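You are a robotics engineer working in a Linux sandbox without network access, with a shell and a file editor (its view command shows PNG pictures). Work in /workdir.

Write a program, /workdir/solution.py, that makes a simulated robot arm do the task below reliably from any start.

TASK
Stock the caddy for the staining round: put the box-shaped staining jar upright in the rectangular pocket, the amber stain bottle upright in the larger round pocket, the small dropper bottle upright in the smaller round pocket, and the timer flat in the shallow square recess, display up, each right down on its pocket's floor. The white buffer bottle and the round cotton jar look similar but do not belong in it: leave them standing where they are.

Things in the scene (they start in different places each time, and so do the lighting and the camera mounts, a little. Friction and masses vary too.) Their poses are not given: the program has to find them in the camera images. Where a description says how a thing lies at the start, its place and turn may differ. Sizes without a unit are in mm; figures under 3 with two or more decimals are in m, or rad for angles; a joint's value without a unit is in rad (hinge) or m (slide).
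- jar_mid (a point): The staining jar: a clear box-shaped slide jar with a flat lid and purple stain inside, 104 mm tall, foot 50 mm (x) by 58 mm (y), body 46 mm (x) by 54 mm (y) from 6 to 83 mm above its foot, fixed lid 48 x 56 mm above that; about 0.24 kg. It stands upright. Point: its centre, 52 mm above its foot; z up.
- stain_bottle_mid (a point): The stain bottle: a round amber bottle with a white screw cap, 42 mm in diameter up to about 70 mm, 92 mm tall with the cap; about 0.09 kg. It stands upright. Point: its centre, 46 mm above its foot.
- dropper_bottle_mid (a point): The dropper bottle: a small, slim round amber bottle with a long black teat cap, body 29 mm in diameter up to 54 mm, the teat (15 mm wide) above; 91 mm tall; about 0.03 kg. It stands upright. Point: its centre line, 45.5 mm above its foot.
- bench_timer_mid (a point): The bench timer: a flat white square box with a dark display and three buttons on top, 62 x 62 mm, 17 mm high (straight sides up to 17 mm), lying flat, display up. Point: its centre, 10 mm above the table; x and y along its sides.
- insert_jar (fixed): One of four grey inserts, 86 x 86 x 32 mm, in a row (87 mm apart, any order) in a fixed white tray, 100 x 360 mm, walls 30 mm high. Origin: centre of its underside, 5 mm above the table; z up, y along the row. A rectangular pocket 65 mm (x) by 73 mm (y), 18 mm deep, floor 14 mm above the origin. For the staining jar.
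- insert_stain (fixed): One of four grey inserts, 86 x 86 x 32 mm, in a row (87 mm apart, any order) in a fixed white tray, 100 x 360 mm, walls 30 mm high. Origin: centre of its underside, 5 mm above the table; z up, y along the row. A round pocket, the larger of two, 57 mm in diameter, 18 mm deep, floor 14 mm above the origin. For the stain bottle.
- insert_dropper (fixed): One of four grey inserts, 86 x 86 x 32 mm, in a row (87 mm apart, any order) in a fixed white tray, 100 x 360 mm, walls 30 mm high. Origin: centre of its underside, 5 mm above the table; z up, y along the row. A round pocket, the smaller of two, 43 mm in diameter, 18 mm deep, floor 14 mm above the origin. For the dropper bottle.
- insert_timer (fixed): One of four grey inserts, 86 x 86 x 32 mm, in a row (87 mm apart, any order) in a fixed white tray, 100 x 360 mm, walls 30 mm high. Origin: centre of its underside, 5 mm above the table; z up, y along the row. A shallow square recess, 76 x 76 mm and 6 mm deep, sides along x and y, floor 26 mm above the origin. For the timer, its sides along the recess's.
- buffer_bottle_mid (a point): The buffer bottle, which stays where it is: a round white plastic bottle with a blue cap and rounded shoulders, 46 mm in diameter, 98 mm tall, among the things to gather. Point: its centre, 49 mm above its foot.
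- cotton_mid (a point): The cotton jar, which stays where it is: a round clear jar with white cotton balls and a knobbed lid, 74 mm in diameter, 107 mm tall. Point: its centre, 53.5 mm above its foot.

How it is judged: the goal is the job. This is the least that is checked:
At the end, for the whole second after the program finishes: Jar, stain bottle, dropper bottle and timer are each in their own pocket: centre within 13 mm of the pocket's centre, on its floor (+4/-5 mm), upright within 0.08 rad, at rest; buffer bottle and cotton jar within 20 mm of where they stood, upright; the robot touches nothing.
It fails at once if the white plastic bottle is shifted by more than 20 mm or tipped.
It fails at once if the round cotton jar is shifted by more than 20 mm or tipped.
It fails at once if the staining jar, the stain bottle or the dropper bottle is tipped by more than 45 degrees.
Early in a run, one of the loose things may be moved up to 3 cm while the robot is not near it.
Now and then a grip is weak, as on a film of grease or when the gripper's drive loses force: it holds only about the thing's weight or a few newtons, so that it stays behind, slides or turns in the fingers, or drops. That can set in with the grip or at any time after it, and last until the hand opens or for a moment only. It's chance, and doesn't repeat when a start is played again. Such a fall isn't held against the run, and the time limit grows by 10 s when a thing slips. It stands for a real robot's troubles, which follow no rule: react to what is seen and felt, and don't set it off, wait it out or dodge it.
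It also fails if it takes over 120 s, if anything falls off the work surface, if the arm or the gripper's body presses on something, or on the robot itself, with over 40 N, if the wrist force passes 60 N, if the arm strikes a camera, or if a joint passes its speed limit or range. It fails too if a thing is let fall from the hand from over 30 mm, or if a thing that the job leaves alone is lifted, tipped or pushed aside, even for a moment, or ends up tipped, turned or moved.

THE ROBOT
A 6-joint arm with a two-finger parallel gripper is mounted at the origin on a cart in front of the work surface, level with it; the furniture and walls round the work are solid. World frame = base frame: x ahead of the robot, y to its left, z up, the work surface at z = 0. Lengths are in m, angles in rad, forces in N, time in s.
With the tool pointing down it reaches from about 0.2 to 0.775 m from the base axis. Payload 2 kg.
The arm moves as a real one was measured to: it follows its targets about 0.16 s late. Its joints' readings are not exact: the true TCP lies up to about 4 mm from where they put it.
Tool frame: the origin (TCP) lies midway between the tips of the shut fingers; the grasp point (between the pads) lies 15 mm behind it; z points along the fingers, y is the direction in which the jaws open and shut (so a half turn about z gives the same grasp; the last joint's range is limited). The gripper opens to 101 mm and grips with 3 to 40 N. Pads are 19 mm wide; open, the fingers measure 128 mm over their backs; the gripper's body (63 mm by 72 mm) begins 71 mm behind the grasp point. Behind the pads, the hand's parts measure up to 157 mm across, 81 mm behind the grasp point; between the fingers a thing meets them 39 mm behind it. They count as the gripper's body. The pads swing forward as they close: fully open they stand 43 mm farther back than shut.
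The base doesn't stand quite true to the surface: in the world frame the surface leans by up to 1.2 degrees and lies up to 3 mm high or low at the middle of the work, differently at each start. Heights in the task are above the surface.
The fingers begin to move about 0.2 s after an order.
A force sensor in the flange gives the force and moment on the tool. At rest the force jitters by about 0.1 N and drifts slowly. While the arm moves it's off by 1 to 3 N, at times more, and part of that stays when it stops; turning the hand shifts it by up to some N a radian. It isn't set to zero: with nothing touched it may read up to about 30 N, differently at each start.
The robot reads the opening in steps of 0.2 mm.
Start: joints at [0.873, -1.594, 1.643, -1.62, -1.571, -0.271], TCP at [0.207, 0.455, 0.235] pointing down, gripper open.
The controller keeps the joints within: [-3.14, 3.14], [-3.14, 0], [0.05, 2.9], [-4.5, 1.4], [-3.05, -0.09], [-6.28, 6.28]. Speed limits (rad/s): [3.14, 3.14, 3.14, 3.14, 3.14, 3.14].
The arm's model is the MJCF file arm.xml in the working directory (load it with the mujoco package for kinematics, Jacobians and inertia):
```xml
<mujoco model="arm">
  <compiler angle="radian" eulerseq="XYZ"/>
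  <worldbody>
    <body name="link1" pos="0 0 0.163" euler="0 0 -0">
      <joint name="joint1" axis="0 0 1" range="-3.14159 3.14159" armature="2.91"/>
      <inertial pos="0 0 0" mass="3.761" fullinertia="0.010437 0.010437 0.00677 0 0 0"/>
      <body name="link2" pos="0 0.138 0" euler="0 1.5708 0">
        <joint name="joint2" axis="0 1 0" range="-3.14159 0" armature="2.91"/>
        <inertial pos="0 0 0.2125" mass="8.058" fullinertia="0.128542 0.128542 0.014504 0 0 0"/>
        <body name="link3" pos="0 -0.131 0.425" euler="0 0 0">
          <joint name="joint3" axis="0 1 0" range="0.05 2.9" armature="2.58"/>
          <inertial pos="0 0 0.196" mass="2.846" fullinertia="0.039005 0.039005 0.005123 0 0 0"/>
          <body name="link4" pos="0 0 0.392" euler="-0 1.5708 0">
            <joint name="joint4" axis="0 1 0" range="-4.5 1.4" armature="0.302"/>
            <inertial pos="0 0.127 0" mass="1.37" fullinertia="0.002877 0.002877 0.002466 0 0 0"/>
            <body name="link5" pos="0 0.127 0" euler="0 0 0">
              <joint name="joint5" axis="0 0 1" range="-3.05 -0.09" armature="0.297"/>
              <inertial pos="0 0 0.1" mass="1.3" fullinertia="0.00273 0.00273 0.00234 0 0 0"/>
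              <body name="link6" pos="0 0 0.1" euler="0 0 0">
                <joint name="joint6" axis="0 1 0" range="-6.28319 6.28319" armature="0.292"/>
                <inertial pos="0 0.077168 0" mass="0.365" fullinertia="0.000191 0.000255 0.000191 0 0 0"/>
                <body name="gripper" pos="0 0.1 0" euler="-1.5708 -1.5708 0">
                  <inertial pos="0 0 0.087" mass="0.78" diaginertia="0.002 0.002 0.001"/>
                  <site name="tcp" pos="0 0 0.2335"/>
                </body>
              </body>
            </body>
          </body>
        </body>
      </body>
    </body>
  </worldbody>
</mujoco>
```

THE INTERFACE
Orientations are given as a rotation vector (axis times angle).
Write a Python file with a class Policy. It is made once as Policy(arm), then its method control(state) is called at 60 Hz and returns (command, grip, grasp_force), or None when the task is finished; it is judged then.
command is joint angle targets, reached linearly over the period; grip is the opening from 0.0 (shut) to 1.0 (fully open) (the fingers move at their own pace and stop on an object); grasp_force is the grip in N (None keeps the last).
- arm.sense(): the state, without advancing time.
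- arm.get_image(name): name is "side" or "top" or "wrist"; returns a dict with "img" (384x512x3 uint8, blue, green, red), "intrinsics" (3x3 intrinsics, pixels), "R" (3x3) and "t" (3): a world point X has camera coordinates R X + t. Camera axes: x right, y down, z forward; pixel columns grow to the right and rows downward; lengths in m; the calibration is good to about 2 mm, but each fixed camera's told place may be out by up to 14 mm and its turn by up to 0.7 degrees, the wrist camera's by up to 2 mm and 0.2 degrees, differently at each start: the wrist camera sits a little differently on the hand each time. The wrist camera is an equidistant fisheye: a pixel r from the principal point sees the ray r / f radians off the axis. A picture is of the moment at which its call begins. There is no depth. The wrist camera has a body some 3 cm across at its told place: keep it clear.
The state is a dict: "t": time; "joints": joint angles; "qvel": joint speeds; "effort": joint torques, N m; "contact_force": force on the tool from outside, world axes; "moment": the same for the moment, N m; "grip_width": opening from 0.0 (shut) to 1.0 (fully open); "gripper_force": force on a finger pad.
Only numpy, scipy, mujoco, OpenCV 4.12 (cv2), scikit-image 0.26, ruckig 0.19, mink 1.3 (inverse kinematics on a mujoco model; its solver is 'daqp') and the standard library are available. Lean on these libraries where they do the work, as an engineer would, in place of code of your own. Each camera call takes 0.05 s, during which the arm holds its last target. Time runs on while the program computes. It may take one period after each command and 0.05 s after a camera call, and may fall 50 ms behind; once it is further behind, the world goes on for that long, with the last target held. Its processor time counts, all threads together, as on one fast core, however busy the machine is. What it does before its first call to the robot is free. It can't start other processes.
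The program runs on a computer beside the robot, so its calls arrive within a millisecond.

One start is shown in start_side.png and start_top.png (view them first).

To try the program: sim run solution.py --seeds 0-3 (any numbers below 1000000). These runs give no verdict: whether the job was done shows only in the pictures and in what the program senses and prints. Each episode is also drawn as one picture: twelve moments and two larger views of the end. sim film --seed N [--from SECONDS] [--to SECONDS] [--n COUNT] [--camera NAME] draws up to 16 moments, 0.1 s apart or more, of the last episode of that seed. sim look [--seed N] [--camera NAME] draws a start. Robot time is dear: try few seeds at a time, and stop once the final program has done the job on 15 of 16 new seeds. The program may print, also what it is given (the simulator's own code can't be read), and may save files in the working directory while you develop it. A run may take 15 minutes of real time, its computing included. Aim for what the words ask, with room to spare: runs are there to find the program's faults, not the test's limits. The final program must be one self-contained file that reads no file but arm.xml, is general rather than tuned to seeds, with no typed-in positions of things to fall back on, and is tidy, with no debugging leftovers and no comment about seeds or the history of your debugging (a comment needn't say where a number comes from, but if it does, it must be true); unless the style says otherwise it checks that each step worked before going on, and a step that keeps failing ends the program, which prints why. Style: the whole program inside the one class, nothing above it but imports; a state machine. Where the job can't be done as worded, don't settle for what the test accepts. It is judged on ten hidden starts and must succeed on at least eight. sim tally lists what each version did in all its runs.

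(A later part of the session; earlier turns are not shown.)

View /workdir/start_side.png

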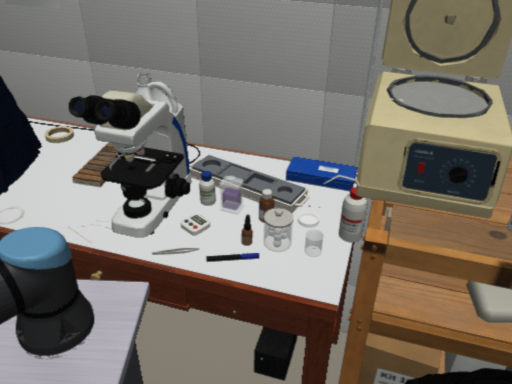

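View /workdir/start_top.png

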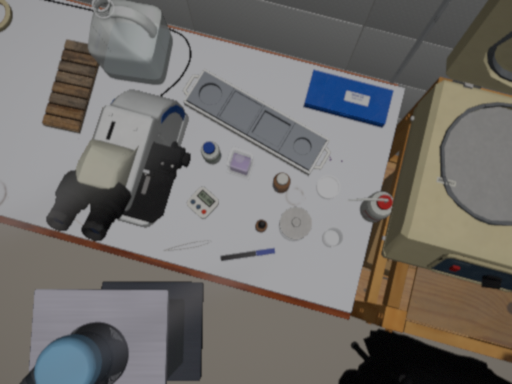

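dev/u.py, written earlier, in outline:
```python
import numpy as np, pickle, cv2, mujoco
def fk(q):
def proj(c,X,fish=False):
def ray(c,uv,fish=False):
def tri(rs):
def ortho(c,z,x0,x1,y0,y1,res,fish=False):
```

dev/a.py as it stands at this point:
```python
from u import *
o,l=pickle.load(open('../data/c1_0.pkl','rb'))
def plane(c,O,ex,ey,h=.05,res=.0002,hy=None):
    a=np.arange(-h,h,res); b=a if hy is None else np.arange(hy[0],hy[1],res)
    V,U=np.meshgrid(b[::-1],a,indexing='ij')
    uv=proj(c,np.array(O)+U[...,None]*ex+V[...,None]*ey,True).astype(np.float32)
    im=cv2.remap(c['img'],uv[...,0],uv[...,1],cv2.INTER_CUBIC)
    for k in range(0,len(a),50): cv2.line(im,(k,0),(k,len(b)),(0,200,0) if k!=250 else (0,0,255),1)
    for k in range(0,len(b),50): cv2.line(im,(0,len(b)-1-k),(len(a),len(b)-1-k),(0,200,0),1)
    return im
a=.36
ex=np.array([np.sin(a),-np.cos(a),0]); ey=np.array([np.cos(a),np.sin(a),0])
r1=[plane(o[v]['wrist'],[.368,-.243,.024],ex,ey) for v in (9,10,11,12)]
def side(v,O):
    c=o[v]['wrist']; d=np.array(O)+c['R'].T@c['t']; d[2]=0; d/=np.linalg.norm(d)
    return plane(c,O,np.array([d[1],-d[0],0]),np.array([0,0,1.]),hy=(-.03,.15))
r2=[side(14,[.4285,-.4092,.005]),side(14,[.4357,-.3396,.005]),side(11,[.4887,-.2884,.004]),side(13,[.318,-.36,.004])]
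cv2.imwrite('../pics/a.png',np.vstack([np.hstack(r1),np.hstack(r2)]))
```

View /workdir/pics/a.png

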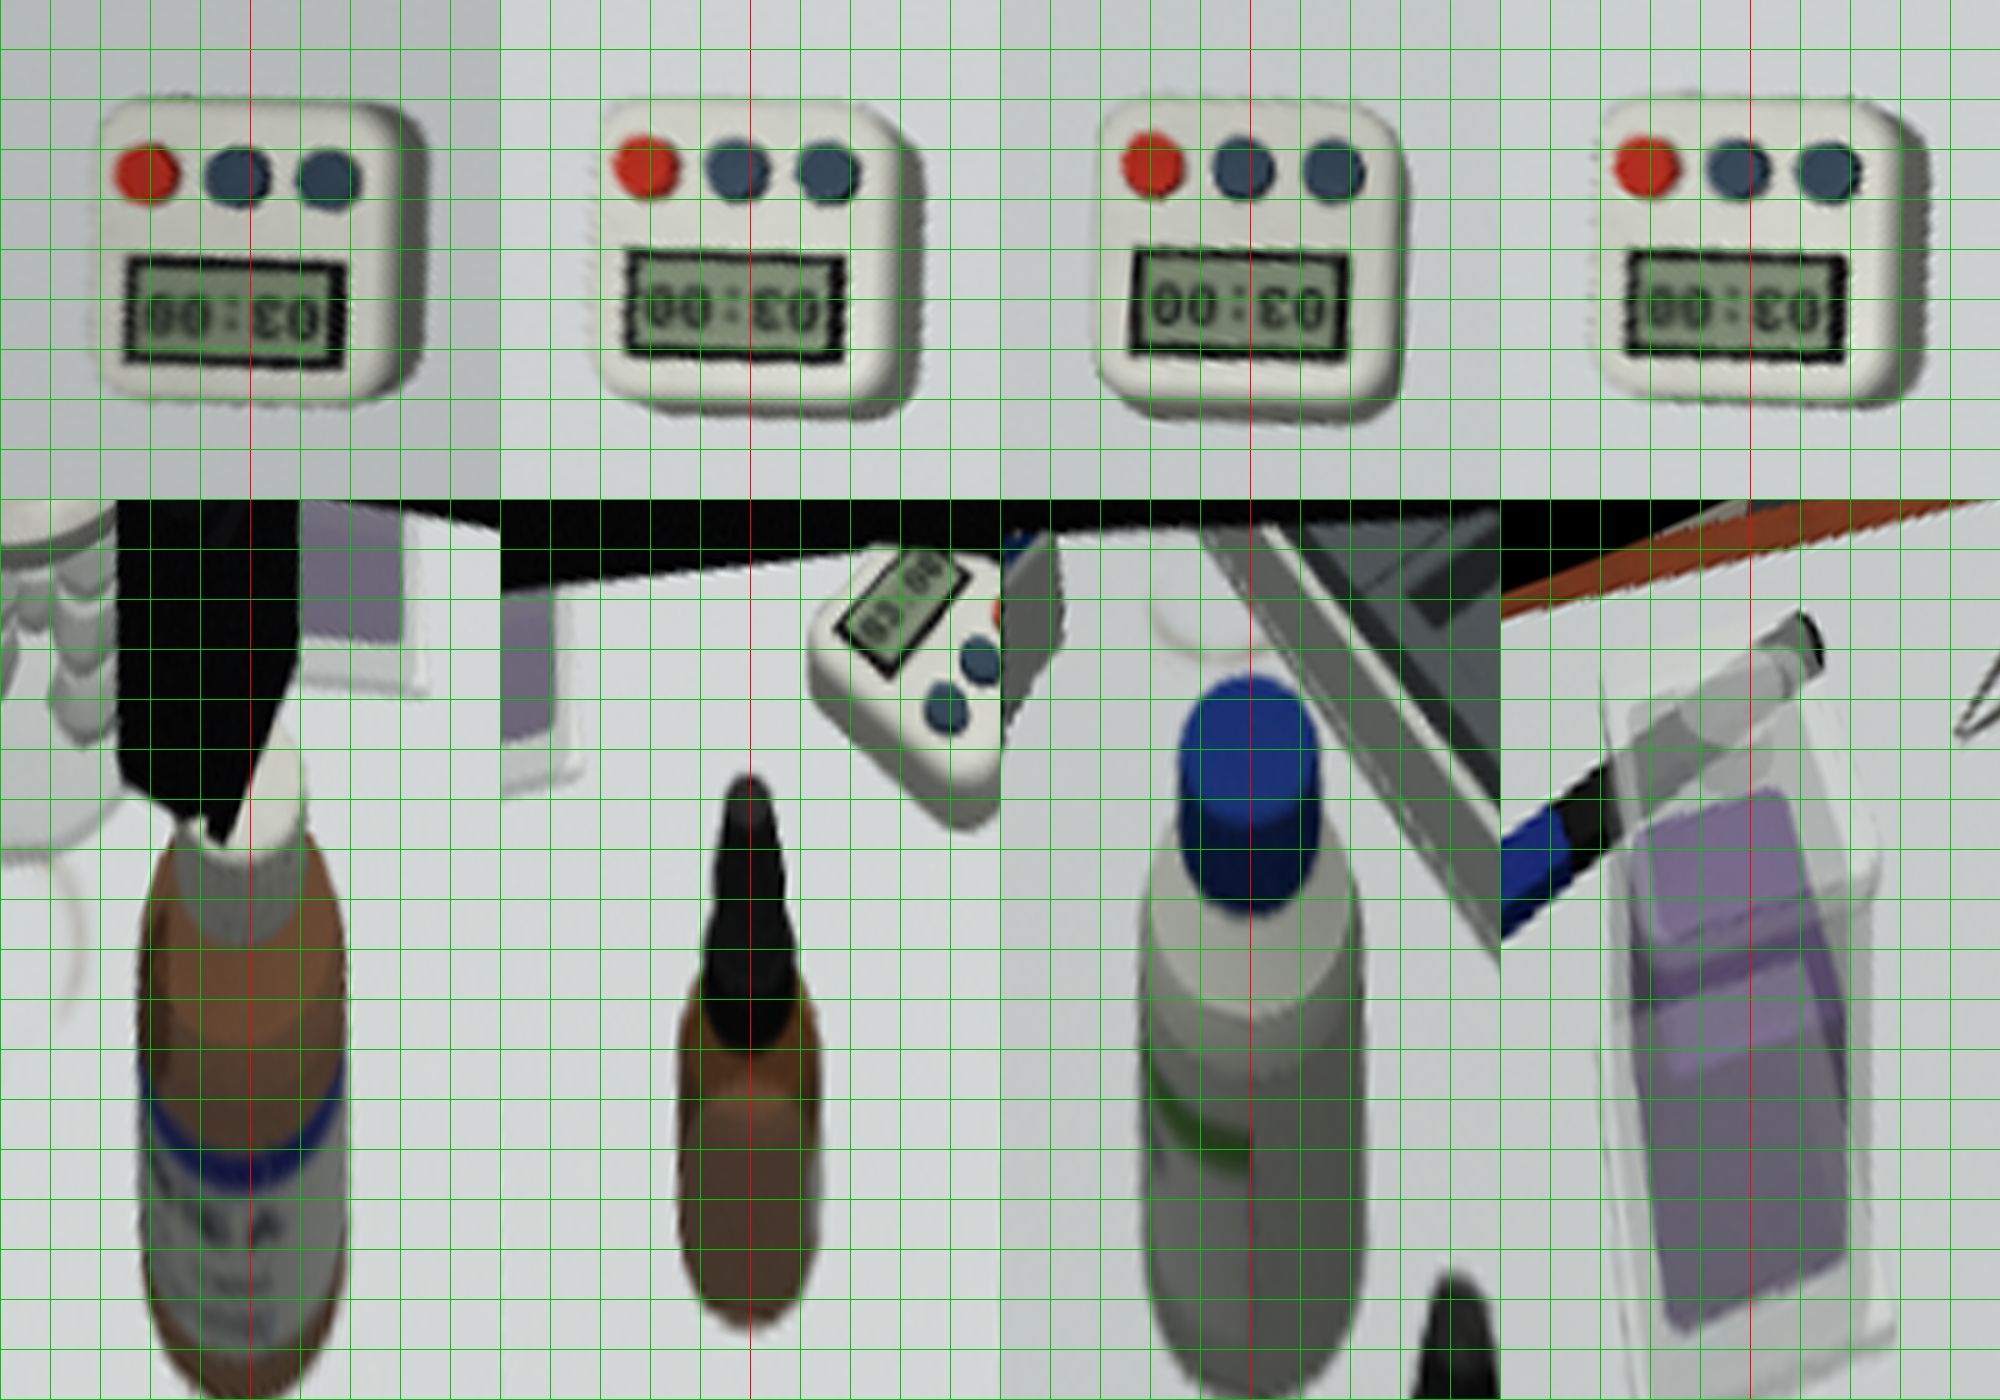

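```bash
cd /workdir/dev; cat > vis.py <<'E'
import itertools
from types import SimpleNamespace

import cv2
import numpy as np
from scipy.optimize import least_squares
from scipy.spatial.transform import Rotation


class Policy:
    POCKETS = {"jar": (0.065, 0.073, 0.018), "stain": (0.057, None, 0.018),
               "dropper": (0.043, None, 0.018), "timer": (0.076, 0.076, 0.006)}
    INSERT_PITCH, INSERT_TOP = 0.087, 0.037
    WORK_AREA = ((0.10, 0.76), (-0.60, -0.16))

    # ------------------------------------------------------------ geometry

    @staticmethod
    def _pose(position=(0, 0, 0), yaw=0.0, pitch=0.0, roll=0.0):
        pose = np.eye(4)
        pose[:3, :3] = Rotation.from_euler("ZYX", [yaw, pitch, roll]).as_matrix()
        pose[:3, 3] = position
        return pose

    @staticmethod
    def _apply(pose, points):
        return points @ np.swapaxes(pose[..., :3, :3], -1, -2) + pose[..., None, :3, 3]

    @staticmethod
    def _ring(radius, z, count=24, x=0, y=0):
        """Points on a level circle given in mm."""
        angle = np.arange(count) * 2 * np.pi / count
        return np.c_[x + radius * np.cos(angle), y + radius * np.sin(angle), np.full(count, z)] / 1000

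    @staticmethod
    def _grid(xs, ys, zs):
        """All combinations of the coordinates given in mm."""
        return np.array(list(itertools.product(xs, ys, zs))) / 1000

    def _build_looks(self):
        ring, grid = self._ring, self._grid

        def turned(*profile):
            return np.vstack([ring(r, z) for r, z in profile])

        self.parts = {
            "jar": [("purple", grid((-17, 17), (-21, 21), (8, 60)))],
            "stain": [("any", turned((20, 0), (21, 2), (21, 60), (13, 74))), ("any", turned((13, 76), (13, 92)))],
            "dropper": [("any", turned((14, 0), (14.5, 2), (14.5, 44), (9, 53))), ("dark", turned((9.3, 53), (9.3, 66))),
                        ("dark", turned((7.3, 66), (7.3, 80), (4, 91)))],
            "timer": [("dark", grid((-22, 22), (-22, 0), (18,)))] + [("dark", ring(6.2, 19, 16, x, 16)) for x in (-18, 0, 18)],
            "buffer": [("any", turned((22, 0), (23, 2), (23, 68), (14, 80))), ("any", turned((14, 82), (14, 98)))],
            "cotton": [("any", turned((37, 88), (37, 92))), ("any", turned((11, 97), (11, 107)))],
            "tray": [("dark", grid((-43, 43), (-173.5, 173.5), (37,)))],
        }
        self.marks = {
            "jar": [("purple", grid((0,), (0,), (34,))), ("purple", grid((-14, 14), (-18, 18), (12, 56)))],
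            "stain": [("amber", ring(17, 64, 8)), ("bright", ring(8, 92, 6)), ("amber", ring(19, 58, 12))],
            "dropper": [("black", grid((0,), (0,), (62, 72, 84))), ("amber", ring(12.5, 44, 12)), ("not black", ring(13, 90, 8))],
            "timer": [("red", grid((-18,), (16,), (19,))), ("dark", grid((0, 18), (16,), (19,))),
                      ("bright", grid((-16, 0, 16), (5,), (18,))), ("dark", grid((-15, 0, 15), (-17, -5), (18,)))],
            "buffer": [("blue", ring(9, 98, 6)), ("not blue", ring(21, 98, 8)), ("grey", ring(20, 40, 8))],
            "cotton": [("rim", ring(37, 92, 12)), ("rim", ring(11, 107, 8)), ("not dark", ring(26, 94, 8)), ("not rim", ring(26, 94, 12))],
            "tray": [("grey", grid((0,), (-168, 168), (37,))), ("grey", grid((-37, 37), range(-165, 166, 55), (37,))),
                     ("bright", grid((-62, 62), range(-165, 166, 55), (37,))), ("bright", grid((-35, 35), (-190, 190), (37,)))],
        }

    # -------------------------------------------------------------- vision

    @staticmethod
    def _project(view, points):
        local = points @ view.R.T + view.t
        off_axis = np.maximum(np.hypot(local[..., 0], local[..., 1]), 1e-9)
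        scale = view.K[0, 0] * np.arctan2(off_axis, local[..., 2]) / off_axis
        return local[..., :2] * scale[..., None] + view.K[:2, 2]

    @staticmethod
    def _lookup(image, pixels):
        """Nearest-pixel values; the image's border stands for all that lies outside it."""
        column = np.clip(pixels[..., 0] + 0.5, 0, image.shape[1] - 1).astype(int)
        row = np.clip(pixels[..., 1] + 0.5, 0, image.shape[0] - 1).astype(int)
        return image[row, column]

    def _hand_boxes(self, opening):
        back = self._pad_setback(opening)
        half = opening / 2
        boxes = [(self._pose((0, 0, -0.107)), (0.019, 0.033, 0.016)), (self._pose((0, 0, -0.178)), (0.0315, 0.036, 0.056))]
        for side in (-1, 1):
            knuckle, pivot = np.array([half + 0.012, -0.053 - back]), np.array([0.016, -0.106])
            link, middle = knuckle - pivot, (knuckle + pivot) / 2
            boxes += [(self._pose((0, side * (half + 0.00675), -0.016 - back)), (0.0095, 0.00675, 0.016)),
                      (self._pose((0, side * (half + 0.011), -0.043 - back)), (0.0095, 0.011, 0.012)),
                      (self._pose((0, side * middle[0], middle[1]), roll=-side * np.arctan2(*link)),
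                       (0.014, 0.014, np.linalg.norm(link) / 2 + 0.010))]
        return boxes

    @staticmethod
    def _pad_setback(opening):
        return 0.0549 - np.sqrt(0.055 ** 2 - (0.0032 + opening / 2) ** 2)

    def _make_view(self, shot, tool, opening):
        view = SimpleNamespace(R=shot["R"], t=shot["t"], K=shot["intrinsics"], tool=tool)
        view.seen = np.zeros(shot["img"].shape[:2], np.uint8)
        view.seen[3:-3, 3:-3] = 1
        corners = self._grid(*[(-1000, 1000)] * 3)
        for pose, half in self._hand_boxes(opening):
            outline = self._project(view, self._apply(tool @ pose, corners * half))
            cv2.fillConvexPoly(view.seen, cv2.convexHull(outline.astype(np.int32)), 0)
        view.seen = cv2.erode(view.seen, np.ones((7, 7), np.uint8))

        image = cv2.GaussianBlur(shot["img"].astype(np.float32), (0, 0), 0.7)
        sample = image[::6, ::6].reshape(-1, 3)
        order = np.argsort(sample.sum(axis=1))
        white = sample[order[int(0.82 * len(order)):int(0.95 * len(order))]].mean(axis=0)
        image /= white
        blue, green, red = cv2.split(image)
        light = (blue + green + red) / 3
        purple = (np.minimum(red, blue) + blue) / 2 - green
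        view.channels = {"any": image, "dark": -light[..., None], "purple": 4 * purple[..., None]}

        def ramp(value, low, high):
            return np.clip((value - low) / (high - low), 0, 1)

        warmth = (red - blue) / (red + blue + 0.1)
        slope = cv2.magnitude(cv2.Sobel(light, cv2.CV_32F, 1, 0), cv2.Sobel(light, cv2.CV_32F, 0, 1)) / 8
        view.colours = {
            "purple": ramp(purple, 0.03, 0.07) * ramp(red - green, 0.005, 0.025),
            "amber": ramp(warmth, 0.06, 0.14) * ramp(light, 0.7, 0.6),
            "red": ramp(red - green, 0.2, 0.35) * ramp(green - blue, 0.2, 0.1),
            "blue": ramp(-warmth, 0.12, 0.25),
            "black": ramp(light, 0.42, 0.3) * ramp(np.abs(red - blue), 0.08, 0.04),
            "dark": ramp(light, 0.8, 0.65),
            "bright": ramp(light, 0.72, 0.85),
            "grey": ramp(light, 0.92, 0.84) * ramp(np.abs(warmth), 0.16, 0.1) * ramp(light, 0.12, 0.2),
            "rim": ramp(cv2.dilate(slope, np.ones((3, 3), np.uint8)), 0.005, 0.015),
        }
        return view

    def _likeness(self, name, poses, views, least=0.2):
        """The given poses at which all colour marks of a thing show, best first, and their scores."""
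        scores = np.ones(len(poses))
        for colour, points in self.marks[name]:
            world = self._apply(poses, points)
            hits, count = np.zeros(len(poses)), np.zeros(len(poses))
            for view in views:
                pixels = self._project(view, world)
                seen = self._lookup(view.seen, pixels)
                value = self._lookup(view.colours[colour.removeprefix("not ")], pixels)
                hits += (seen * (1 - value if colour.startswith("not ") else value)).sum(axis=1)
                count += seen.sum(axis=1)
            share = hits / np.maximum(count, 0.4 * len(points) * len(views))
            poses, scores = poses[share > least], (scores * share)[share > least]
        order = np.argsort(-scores)
        return poses[order], scores[order] ** (1 / len(self.marks[name]))

    def _contour(self, parts, pose, view):
        """Per part: visible outline points (thing's frame), their pixels and outward normals."""
        above = np.zeros_like(view.seen)
        for channel, vertices in reversed(parts):
            pixels = self._project(view, self._apply(pose, vertices)).astype(np.float32)
            hull = cv2.convexHull(pixels, returnPoints=False).ravel()
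            start, end = vertices[hull], vertices[np.roll(hull, -1)]
            along = np.r_[0, np.cumsum(np.linalg.norm(pixels[np.roll(hull, -1)] - pixels[hull], axis=1))]
            place = np.interp(np.linspace(0, along[-1], int(np.clip(along[-1] / 3, 8, 90)), endpoint=False) + 0.5,
                              along, np.arange(len(along)))
            edge = np.minimum(place.astype(int), len(hull) - 1)
            step = (end - start)[edge]
            points = start[edge] + (place - edge)[:, None] * step
            at = self._project(view, self._apply(pose, points))
            tangent = self._project(view, self._apply(pose, points + 0.01 * step)) - at
            normals = tangent[:, ::-1] * [1, -1] / np.maximum(np.linalg.norm(tangent, axis=1), 1e-9)[:, None]
            keep = (self._lookup(view.seen, at) > 0) & (self._lookup(above, at) == 0)
            cv2.fillConvexPoly(above, np.round(pixels[hull]).astype(np.int32), 1)
            cv2.polylines(above, [np.round(pixels[hull]).astype(np.int32)], True, 1, 3)
            if keep.any():
                yield channel, points[keep], at[keep], normals[keep]

    def _match_edges(self, parts, pose, view, reach):
        """Outline points with their normals, the image edge found near each, and its weight."""
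        matches = [np.empty((0, 3)), np.empty((0, 2)), np.empty((0, 2)), np.empty(0)]
        offsets = np.arange(-reach - 1, reach + 1.1, 0.5)
        for channel, points, at, normals in self._contour(parts, pose, view):
            probes = (at[:, None] + offsets[:, None] * normals[:, None]).astype(np.float32)
            profile = cv2.remap(view.channels[channel], probes, None, cv2.INTER_LINEAR).reshape(*probes.shape[:2], -1)
            drop = profile[:, :-2] - profile[:, 2:]
            drop = np.sqrt((drop ** 2).mean(axis=2)) if channel == "any" else drop[..., 0]
            drop = drop * self._lookup(view.seen, probes[:, 1:-1])
            left, middle, right = drop[:, :-2], drop[:, 1:-1], drop[:, 2:]
            merit = np.sqrt(np.maximum(middle, 0)) * (middle >= left) * (middle > right)
            best = np.arange(len(at)), np.argmax(merit * np.exp(-(offsets[2:-2] / reach) ** 2), axis=1)
            shift = offsets[2:-2][best[1]] + 0.25 * (left - right)[best] / np.minimum((left + right - 2 * middle)[best], -1e-6)
            weight = np.clip((merit[best] ** 2 - 0.008) / 0.04, 0, 1)
            found = at + np.clip(shift, -reach - 1, reach + 1)[:, None] * normals
            matches = [np.concatenate(pair) for pair in zip(matches, (points, normals, found, weight))]
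        return matches

    def _fit(self, parts, guess, views, slack, reaches=(6, 4, 2.5, 2)):
        """Moves a thing's outline onto the image edges.

        slack: how far the guess may be out along and about the thing's own axes.
        Returns the pose and the share of the outline that lies on an edge."""
        def moved(change):
            step = np.eye(4)
            step[:3, :3], step[:3, 3] = cv2.Rodrigues(change[3:] * slack[3:])[0], change[:3] * slack[:3]
            return guess @ step

        def misses(change):
            pose = moved(change)
            return np.concatenate([((self._project(view, self._apply(pose, points)) - found) * normals).sum(axis=1)
                                   for view, (points, normals, found, _) in zip(views, matches)])

        def residuals(change):
            miss = misses(change)
            return np.r_[weight * miss / np.sqrt(1 + np.abs(miss) * 3 / reach), 3 * change]

        change, slack = np.zeros(6), np.array(slack)
        for reach in reaches:
            matches = [self._match_edges(parts, moved(change), view, reach) for view in views]
            weight = np.concatenate([match[3] for match in matches])
            if len(weight) < 12:
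                return guess, 0.0
            change = least_squares(residuals, change, method="lm", xtol=1e-2, ftol=1e-3).x
        return moved(change), float(np.mean((np.abs(misses(change)) < 1.5) & (weight > 0.1)))

    def _candidates(self, name, step=0.004):
        (x0, x1), (y0, y1) = self.WORK_AREA
        turn = {"jar": np.pi, "timer": 2 * np.pi, "tray": np.pi}.get(name, 0)
        yaws = np.arange(0, turn, {'jar': .26, 'timer': .2, 'tray': .06}[name]) - np.pi / 2 if turn else [0]
        if name == 'tray': step = .01
        places = np.stack(np.meshgrid(np.arange(x0, x1, step), np.arange(y0, y1, step)), -1).reshape(-1, 2)
        poses = np.repeat([self._pose(yaw=yaw) for yaw in yaws], len(places), axis=0).astype(np.float32)
        poses[:, :2, 3] = np.tile(places, (len(yaws), 1))
        return poses
E
cat > t1.py <<'E'
from u import *
import glob,time,vis
P=vis.Policy(); P._build_looks()
def mk(d):
    p,R=fk(d['st']['joints']); T=np.eye(4); T[:3,:3]=R; T[:3,3]=p
    v=P._make_view(d['wrist'],T,d['st']['grip_width']*.101); v.img=d['wrist']['img']; return v
def draw(v,poses,k=3):
    im=cv2.resize(v.img,None,fx=k,fy=k,interpolation=cv2.INTER_CUBIC)
    cs,_=cv2.findContours(v.seen,cv2.RETR_LIST,cv2.CHAIN_APPROX_SIMPLE); cv2.drawContours(im,[c*k for c in cs],-1,(0,255,255),1)
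    for n,T in poses.items():
        for ch,pts,at,nr in P._contour(P.parts[n],T,v):
            for a in at: cv2.circle(im,tuple(np.int32((a+.5)*k)),1,(0,255,0),-1)
    return im
if __name__=='__main__':
  out=[];res=[]
  for f in sorted(glob.glob('../data/c2_*')):
    o,l=pickle.load(open(f,'rb')); t=time.process_time(); V=[mk(d) for d in o[2:]]; print(f,time.process_time()-t); poses={}
    for n in P.parts:
        t=time.process_time(); ps,sc=P._likeness(n,P._candidates(n),V); t1=time.process_time()
        if not len(ps): print(n,'none'); continue
        far=np.linalg.norm(ps[:,:2,3]-ps[0,:2,3],axis=1)>.03
        T,s=P._fit(P.parts[n],ps[0].astype(float),V,[.01,.01,.01,.02,.02,.3]); poses[n]=T
        print('%8s'%n,ps[0,:2,3],T[:3,3],T[:2,2],'yaw %.2f like %.2f 2nd %.2f sup %.2f t %.2f %.2f'%(np.arctan2(T[1,0],T[0,0]),sc[0],sc[far].max() if far.any() else 0,s,t1-t,time.process_time()-t1))
    out.append(draw(V[2],poses,2)[:600]); res.append((f,poses))
  pickle.dump(res,open('poses.pkl','wb'))
  cv2.imwrite('../pics/a.png',np.vstack([np.hstack(out[i:i+2]) for i in (0,2,4)]))
E
OMP_NUM_THREADS=1 python t1.py
```

View /workdir/pics/a.png

```text
../data/c2_010f91.pkl 0.027940480000000045
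     jar [ 0.38  -0.452] [ 0.3802 -0.4503  0.0018] [0.0055 0.0019] yaw -0.45 like 0.86 2nd 0.49 sup 0.99 t 0.11 0.02
   stain [ 0.336 -0.292] [ 0.3337 -0.2912  0.0038] [ 0.0049 -0.0019] yaw -0.01 like 0.83 2nd 0.47 sup 0.97 t 0.03 0.02
 dropper [ 0.444 -0.26 ] [ 0.4438 -0.2589 -0.0008] [-0.0058 -0.0053] yaw 0.01 like 0.84 2nd 0.75 sup 0.92 t 0.02 0.02
   timer [ 0.312 -0.388] [ 0.3132 -0.3859  0.0037] [0.0001 0.0004] yaw 1.56 like 1.00 2nd 0.58 sup 1.00 t 0.26 0.02
  buffer [ 0.428 -0.356] [ 0.4245 -0.3537  0.0015] [-0.0034 -0.0006] yaw 0.12 like 0.92 2nd 0.82 sup 0.96 t 0.03 0.03
  cotton [ 0.168 -0.556] [ 0.1666 -0.5539  0.0028] [-0.0046 -0.0004] yaw 0.05 like 0.76 2nd 0.70 sup 0.95 t 0.10 0.02
    tray [ 0.56 -0.36] [ 0.5635 -0.3615  0.0015] [0.0021 0.001 ] yaw -0.51 like 0.98 2nd 0.81 sup 0.71 t 0.61 0.02
../data/c2_160b83.pkl 0.01724663000000004
     jar [ 0.324 -0.364] [ 0.3307 -0.3657  0.0041] [0.0071 0.0001] yaw -0.17 like 0.85 2nd 0.56 sup 0.96 t 0.08 0.02
   stain [ 0.448 -0.344] [ 0.4497 -0.3461  0.0043] [ 0.0041 -0.0027] yaw 0.00 like 0.78 2nd 0.45 sup 0.93 t 0.03 0.02
 dropper [ 0.34  -0.264] [ 0.3393 -0.2612  0.0035] [-0.0028 -0.0082] yaw -0.02 like 0.89 2nd 0.63 sup 0.83 t 0.02 0.02
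   timer [ 0.384 -0.412] [ 0.385  -0.413   0.0048] [0.0001 0.    ] yaw 1.43 like 1.00 2nd 0.59 sup 1.00 t 0.22 0.02
  buffer [ 0.48  -0.256] [ 0.4788 -0.2524  0.0026] [-0.0023 -0.0108] yaw 0.03 like 0.97 2nd 0.80 sup 0.95 t 0.03 0.03
  cotton [ 0.3   -0.456] [ 0.3014 -0.4572  0.0023] [-0.0039 -0.0035] yaw -0.01 like 0.81 2nd 0.73 sup 0.92 t 0.10 0.03
    tray [ 0.58 -0.38] [ 0.5793 -0.38    0.0011] [-0.0117 -0.0043] yaw -0.60 like 1.00 2nd 0.80 sup 0.84 t 0.74 0.02
../data/c2_4b6db0.pkl 0.01635914000000005
     jar [ 0.396 -0.42 ] [ 0.3948 -0.4199 -0.0049] [0.0004 0.0018] yaw 0.37 like 0.92 2nd 0.59 sup 1.00 t 0.08 0.01
   stain [ 0.332 -0.352] [ 0.3322 -0.3501 -0.0019] [-0.     -0.0046] yaw -0.02 like 0.79 2nd 0.43 sup 0.97 t 0.03 0.02
 dropper [ 0.356 -0.26 ] [ 0.3572 -0.2568 -0.0032] [-0.0067 -0.0031] yaw 0.00 like 0.82 2nd 0.59 sup 0.92 t 0.02 0.02
   timer [ 0.44  -0.352] [ 0.4405 -0.3455 -0.0024] [-0.0003 -0.0002] yaw 1.47 like 1.00 2nd 0.54 sup 1.00 t 0.23 0.02
  buffer [ 0.472 -0.26 ] [ 0.4731 -0.2522 -0.002 ] [-0.0045 -0.0153] yaw -0.04 like 0.88 2nd 0.79 sup 0.97 t 0.03 0.02
  cotton [ 0.316 -0.464] [ 0.3152 -0.4645 -0.0051] [-0.0068 -0.0047] yaw -0.00 like 0.91 2nd 0.70 sup 0.93 t 0.10 0.02
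    tray [ 0.58 -0.38] [ 0.5747 -0.3773 -0.0015] [-0.0046 -0.0104] yaw -0.58 like 0.92 2nd 0.82 sup 0.68 t 0.73 0.02
../data/c2_6414d4.pkl 0.01642378000000022
     jar [ 0.376 -0.436] [ 0.3739 -0.4387  0.0003] [0.0013 0.0039] yaw 0.95 like 0.92 2nd 0.60 sup 0.92 t 0.08 0.01
   stain [ 0.384 -0.24 ] [ 0.3824 -0.239   0.0006] [-0.0005  0.0012] yaw 0.04 like 0.79 2nd 0.53 sup 0.98 t 0.03 0.02
 dropper [ 0.416 -0.316] [ 0.4174 -0.3136 -0.0019] [-0.0004  0.0085] yaw 0.02 like 0.78 2nd 0.61 sup 0.80 t 0.02 0.02
   timer [ 0.316 -0.328] [ 0.3148 -0.3274  0.0004] [-0.0004 -0.0004] yaw 2.78 like 1.00 2nd 0.60 sup 1.00 t 0.22 0.02
  buffer [ 0.5   -0.276] [ 0.4983 -0.2765 -0.0018] [0.0039 0.0044] yaw -0.06 like 0.91 2nd 0.79 sup 0.94 t 0.03 0.02
  cotton [ 0.192 -0.548] [ 0.192  -0.5476  0.0025] [-0.002   0.0001] yaw 0.02 like 0.74 2nd 0.71 sup 0.86 t 0.10 0.02
    tray [ 0.56 -0.37] [ 0.558  -0.3753 -0.0002] [0.0059 0.0043] yaw -0.61 like 0.98 2nd 0.80 sup 0.72 t 0.83 0.02
../data/c2_714827.pkl 0.01649016000000003
     jar [ 0.396 -0.292] [ 0.3968 -0.2914 -0.0027] [0.0005 0.0006] yaw -0.50 like 0.92 2nd 0.55 sup 0.99 t 0.08 0.01
   stain [ 0.392 -0.372] [ 0.3927 -0.3735  0.0002] [0.0012 0.0059] yaw 0.04 like 0.71 2nd 0.41 sup 0.94 t 0.03 0.02
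 dropper [ 0.496 -0.336] [ 0.4934 -0.3327 -0.0043] [ 0.0055 -0.0032] yaw -0.06 like 0.68 2nd 0.60 sup 0.82 t 0.02 0.02
   timer [ 0.312 -0.36 ] [ 0.3113 -0.3584  0.0003] [0.0012 0.0001] yaw -1.42 like 0.95 2nd 0.53 sup 0.95 t 0.22 0.02
  buffer [ 0.5   -0.268] [ 0.4994 -0.2626 -0.0034] [-0.0039  0.    ] yaw 0.10 like 0.93 2nd 0.79 sup 0.96 t 0.03 0.02
  cotton [ 0.32 -0.46] [ 0.3202 -0.461   0.0003] [-0.0032 -0.0002] yaw 0.02 like 0.91 2nd 0.74 sup 0.91 t 0.10 0.02
    tray [ 0.57 -0.38] [ 0.5708 -0.3816 -0.0008] [-0.0084 -0.001 ] yaw -0.48 like 0.97 2nd 0.85 sup 0.56 t 0.75 0.02
../data/c2_93493e.pkl 0.015804069999999726
     jar [ 0.312 -0.352] [ 0.3162 -0.3556  0.0062] [ 0.0025 -0.0016] yaw -0.07 like 0.91 2nd 0.65 sup 0.98 t 0.08 0.02
   stain [ 0.392 -0.444] [ 0.3926 -0.4435  0.0058] [0.0055 0.0037] yaw -0.06 like 0.78 2nd 0.41 sup 0.93 t 0.03 0.02
 dropper [ 0.432 -0.316] [ 0.4292 -0.3125  0.003 ] [0.0023 0.0069] yaw -0.01 like 0.81 2nd 0.59 sup 0.87 t 0.02 0.02
   timer [ 0.508 -0.264] [ 0.5065 -0.2649  0.0035] [ 0.0009 -0.0004] yaw -0.70 like 1.00 2nd 0.60 sup 1.00 t 0.22 0.02
  buffer [ 0.36 -0.26] [ 0.3589 -0.2577  0.005 ] [ 0.0091 -0.0091] yaw 0.00 like 0.95 2nd 0.79 sup 0.97 t 0.03 0.02
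  cotton [ 0.292 -0.464] [ 0.2925 -0.461   0.0051] [-0.0065 -0.0009] yaw 0.01 like 0.90 2nd 0.71 sup 0.93 t 0.10 0.02
    tray [ 0.57 -0.38] [ 0.5676 -0.3806  0.0021] [-0.0072 -0.0061] yaw -0.57 like 0.97 2nd 0.87 sup 0.76 t 0.79 0.02
../data/c2_b3604e.pkl 0.016547720000000155
     jar [ 0.348 -0.232] [ 0.3507 -0.2338  0.0036] [ 0.0025 -0.0039] yaw -0.11 like 0.84 2nd 0.74 sup 0.99 t 0.08 0.01
   stain [ 0.332 -0.36 ] [ 0.3324 -0.358   0.0043] [-0.0017 -0.0054] yaw 0.03 like 0.78 2nd 0.49 sup 0.97 t 0.03 0.02
 dropper [ 0.436 -0.312] [ 0.4351 -0.3103  0.0035] [-0.0019  0.003 ] yaw 0.03 like 0.83 2nd 0.61 sup 0.89 t 0.02 0.02
   timer [ 0.424 -0.408] [ 0.4241 -0.4098  0.0039] [-0.0006 -0.0003] yaw 1.28 like 1.00 2nd 0.57 sup 1.00 t 0.22 0.02
  buffer [ 0.484 -0.268] [ 0.4862 -0.2628  0.0045] [-0.0025 -0.0149] yaw 0.07 like 0.92 2nd 0.81 sup 0.94 t 0.03 0.02
  cotton [ 0.3   -0.444] [ 0.3018 -0.445  -0.0004] [-0.007  -0.0028] yaw 0.05 like 0.92 2nd 0.73 sup 0.92 t 0.10 0.02
    tray [ 0.57 -0.37] [ 0.5699 -0.3635  0.0058] [-0.0056 -0.014 ] yaw -0.58 like 0.99 2nd 0.80 sup 0.71 t 0.71 0.02
../data/c2_bf7ff5.pkl 0.015006200000000192
     jar [ 0.384 -0.24 ] [ 0.3832 -0.2408  0.0007] [ 0.0017 -0.0032] yaw 0.22 like 0.84 2nd 0.74 sup 0.99 t 0.08 0.01
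   stain [ 0.404 -0.42 ] [ 0.4049 -0.4192  0.0038] [0.0024 0.0067] yaw 0.02 like 0.79 2nd 0.43 sup 0.97 t 0.03 0.02
 dropper [ 0.48  -0.344] [ 0.4815 -0.3422 -0.0002] [0.0081 0.0029] yaw 0.01 like 0.82 2nd 0.60 sup 0.84 t 0.02 0.02
   timer [ 0.364 -0.34 ] [ 0.3659 -0.3402  0.0033] [0.0022 0.0002] yaw -1.25 like 1.00 2nd 0.56 sup 1.00 t 0.22 0.02
  buffer [ 0.516 -0.284] [ 0.517  -0.2808  0.0001] [-0.0005 -0.0082] yaw -0.05 like 0.90 2nd 0.82 sup 0.97 t 0.03 0.02
  cotton [ 0.324 -0.448] [ 0.3248 -0.4465  0.0019] [-0.0048  0.0007] yaw 0.03 like 0.94 2nd 0.69 sup 0.94 t 0.10 0.02
    tray [ 0.58 -0.37] [ 0.5764 -0.3754  0.0013] [0.0016 0.0026] yaw -0.60 like 1.00 2nd 0.85 sup 0.77 t 0.71 0.02
```

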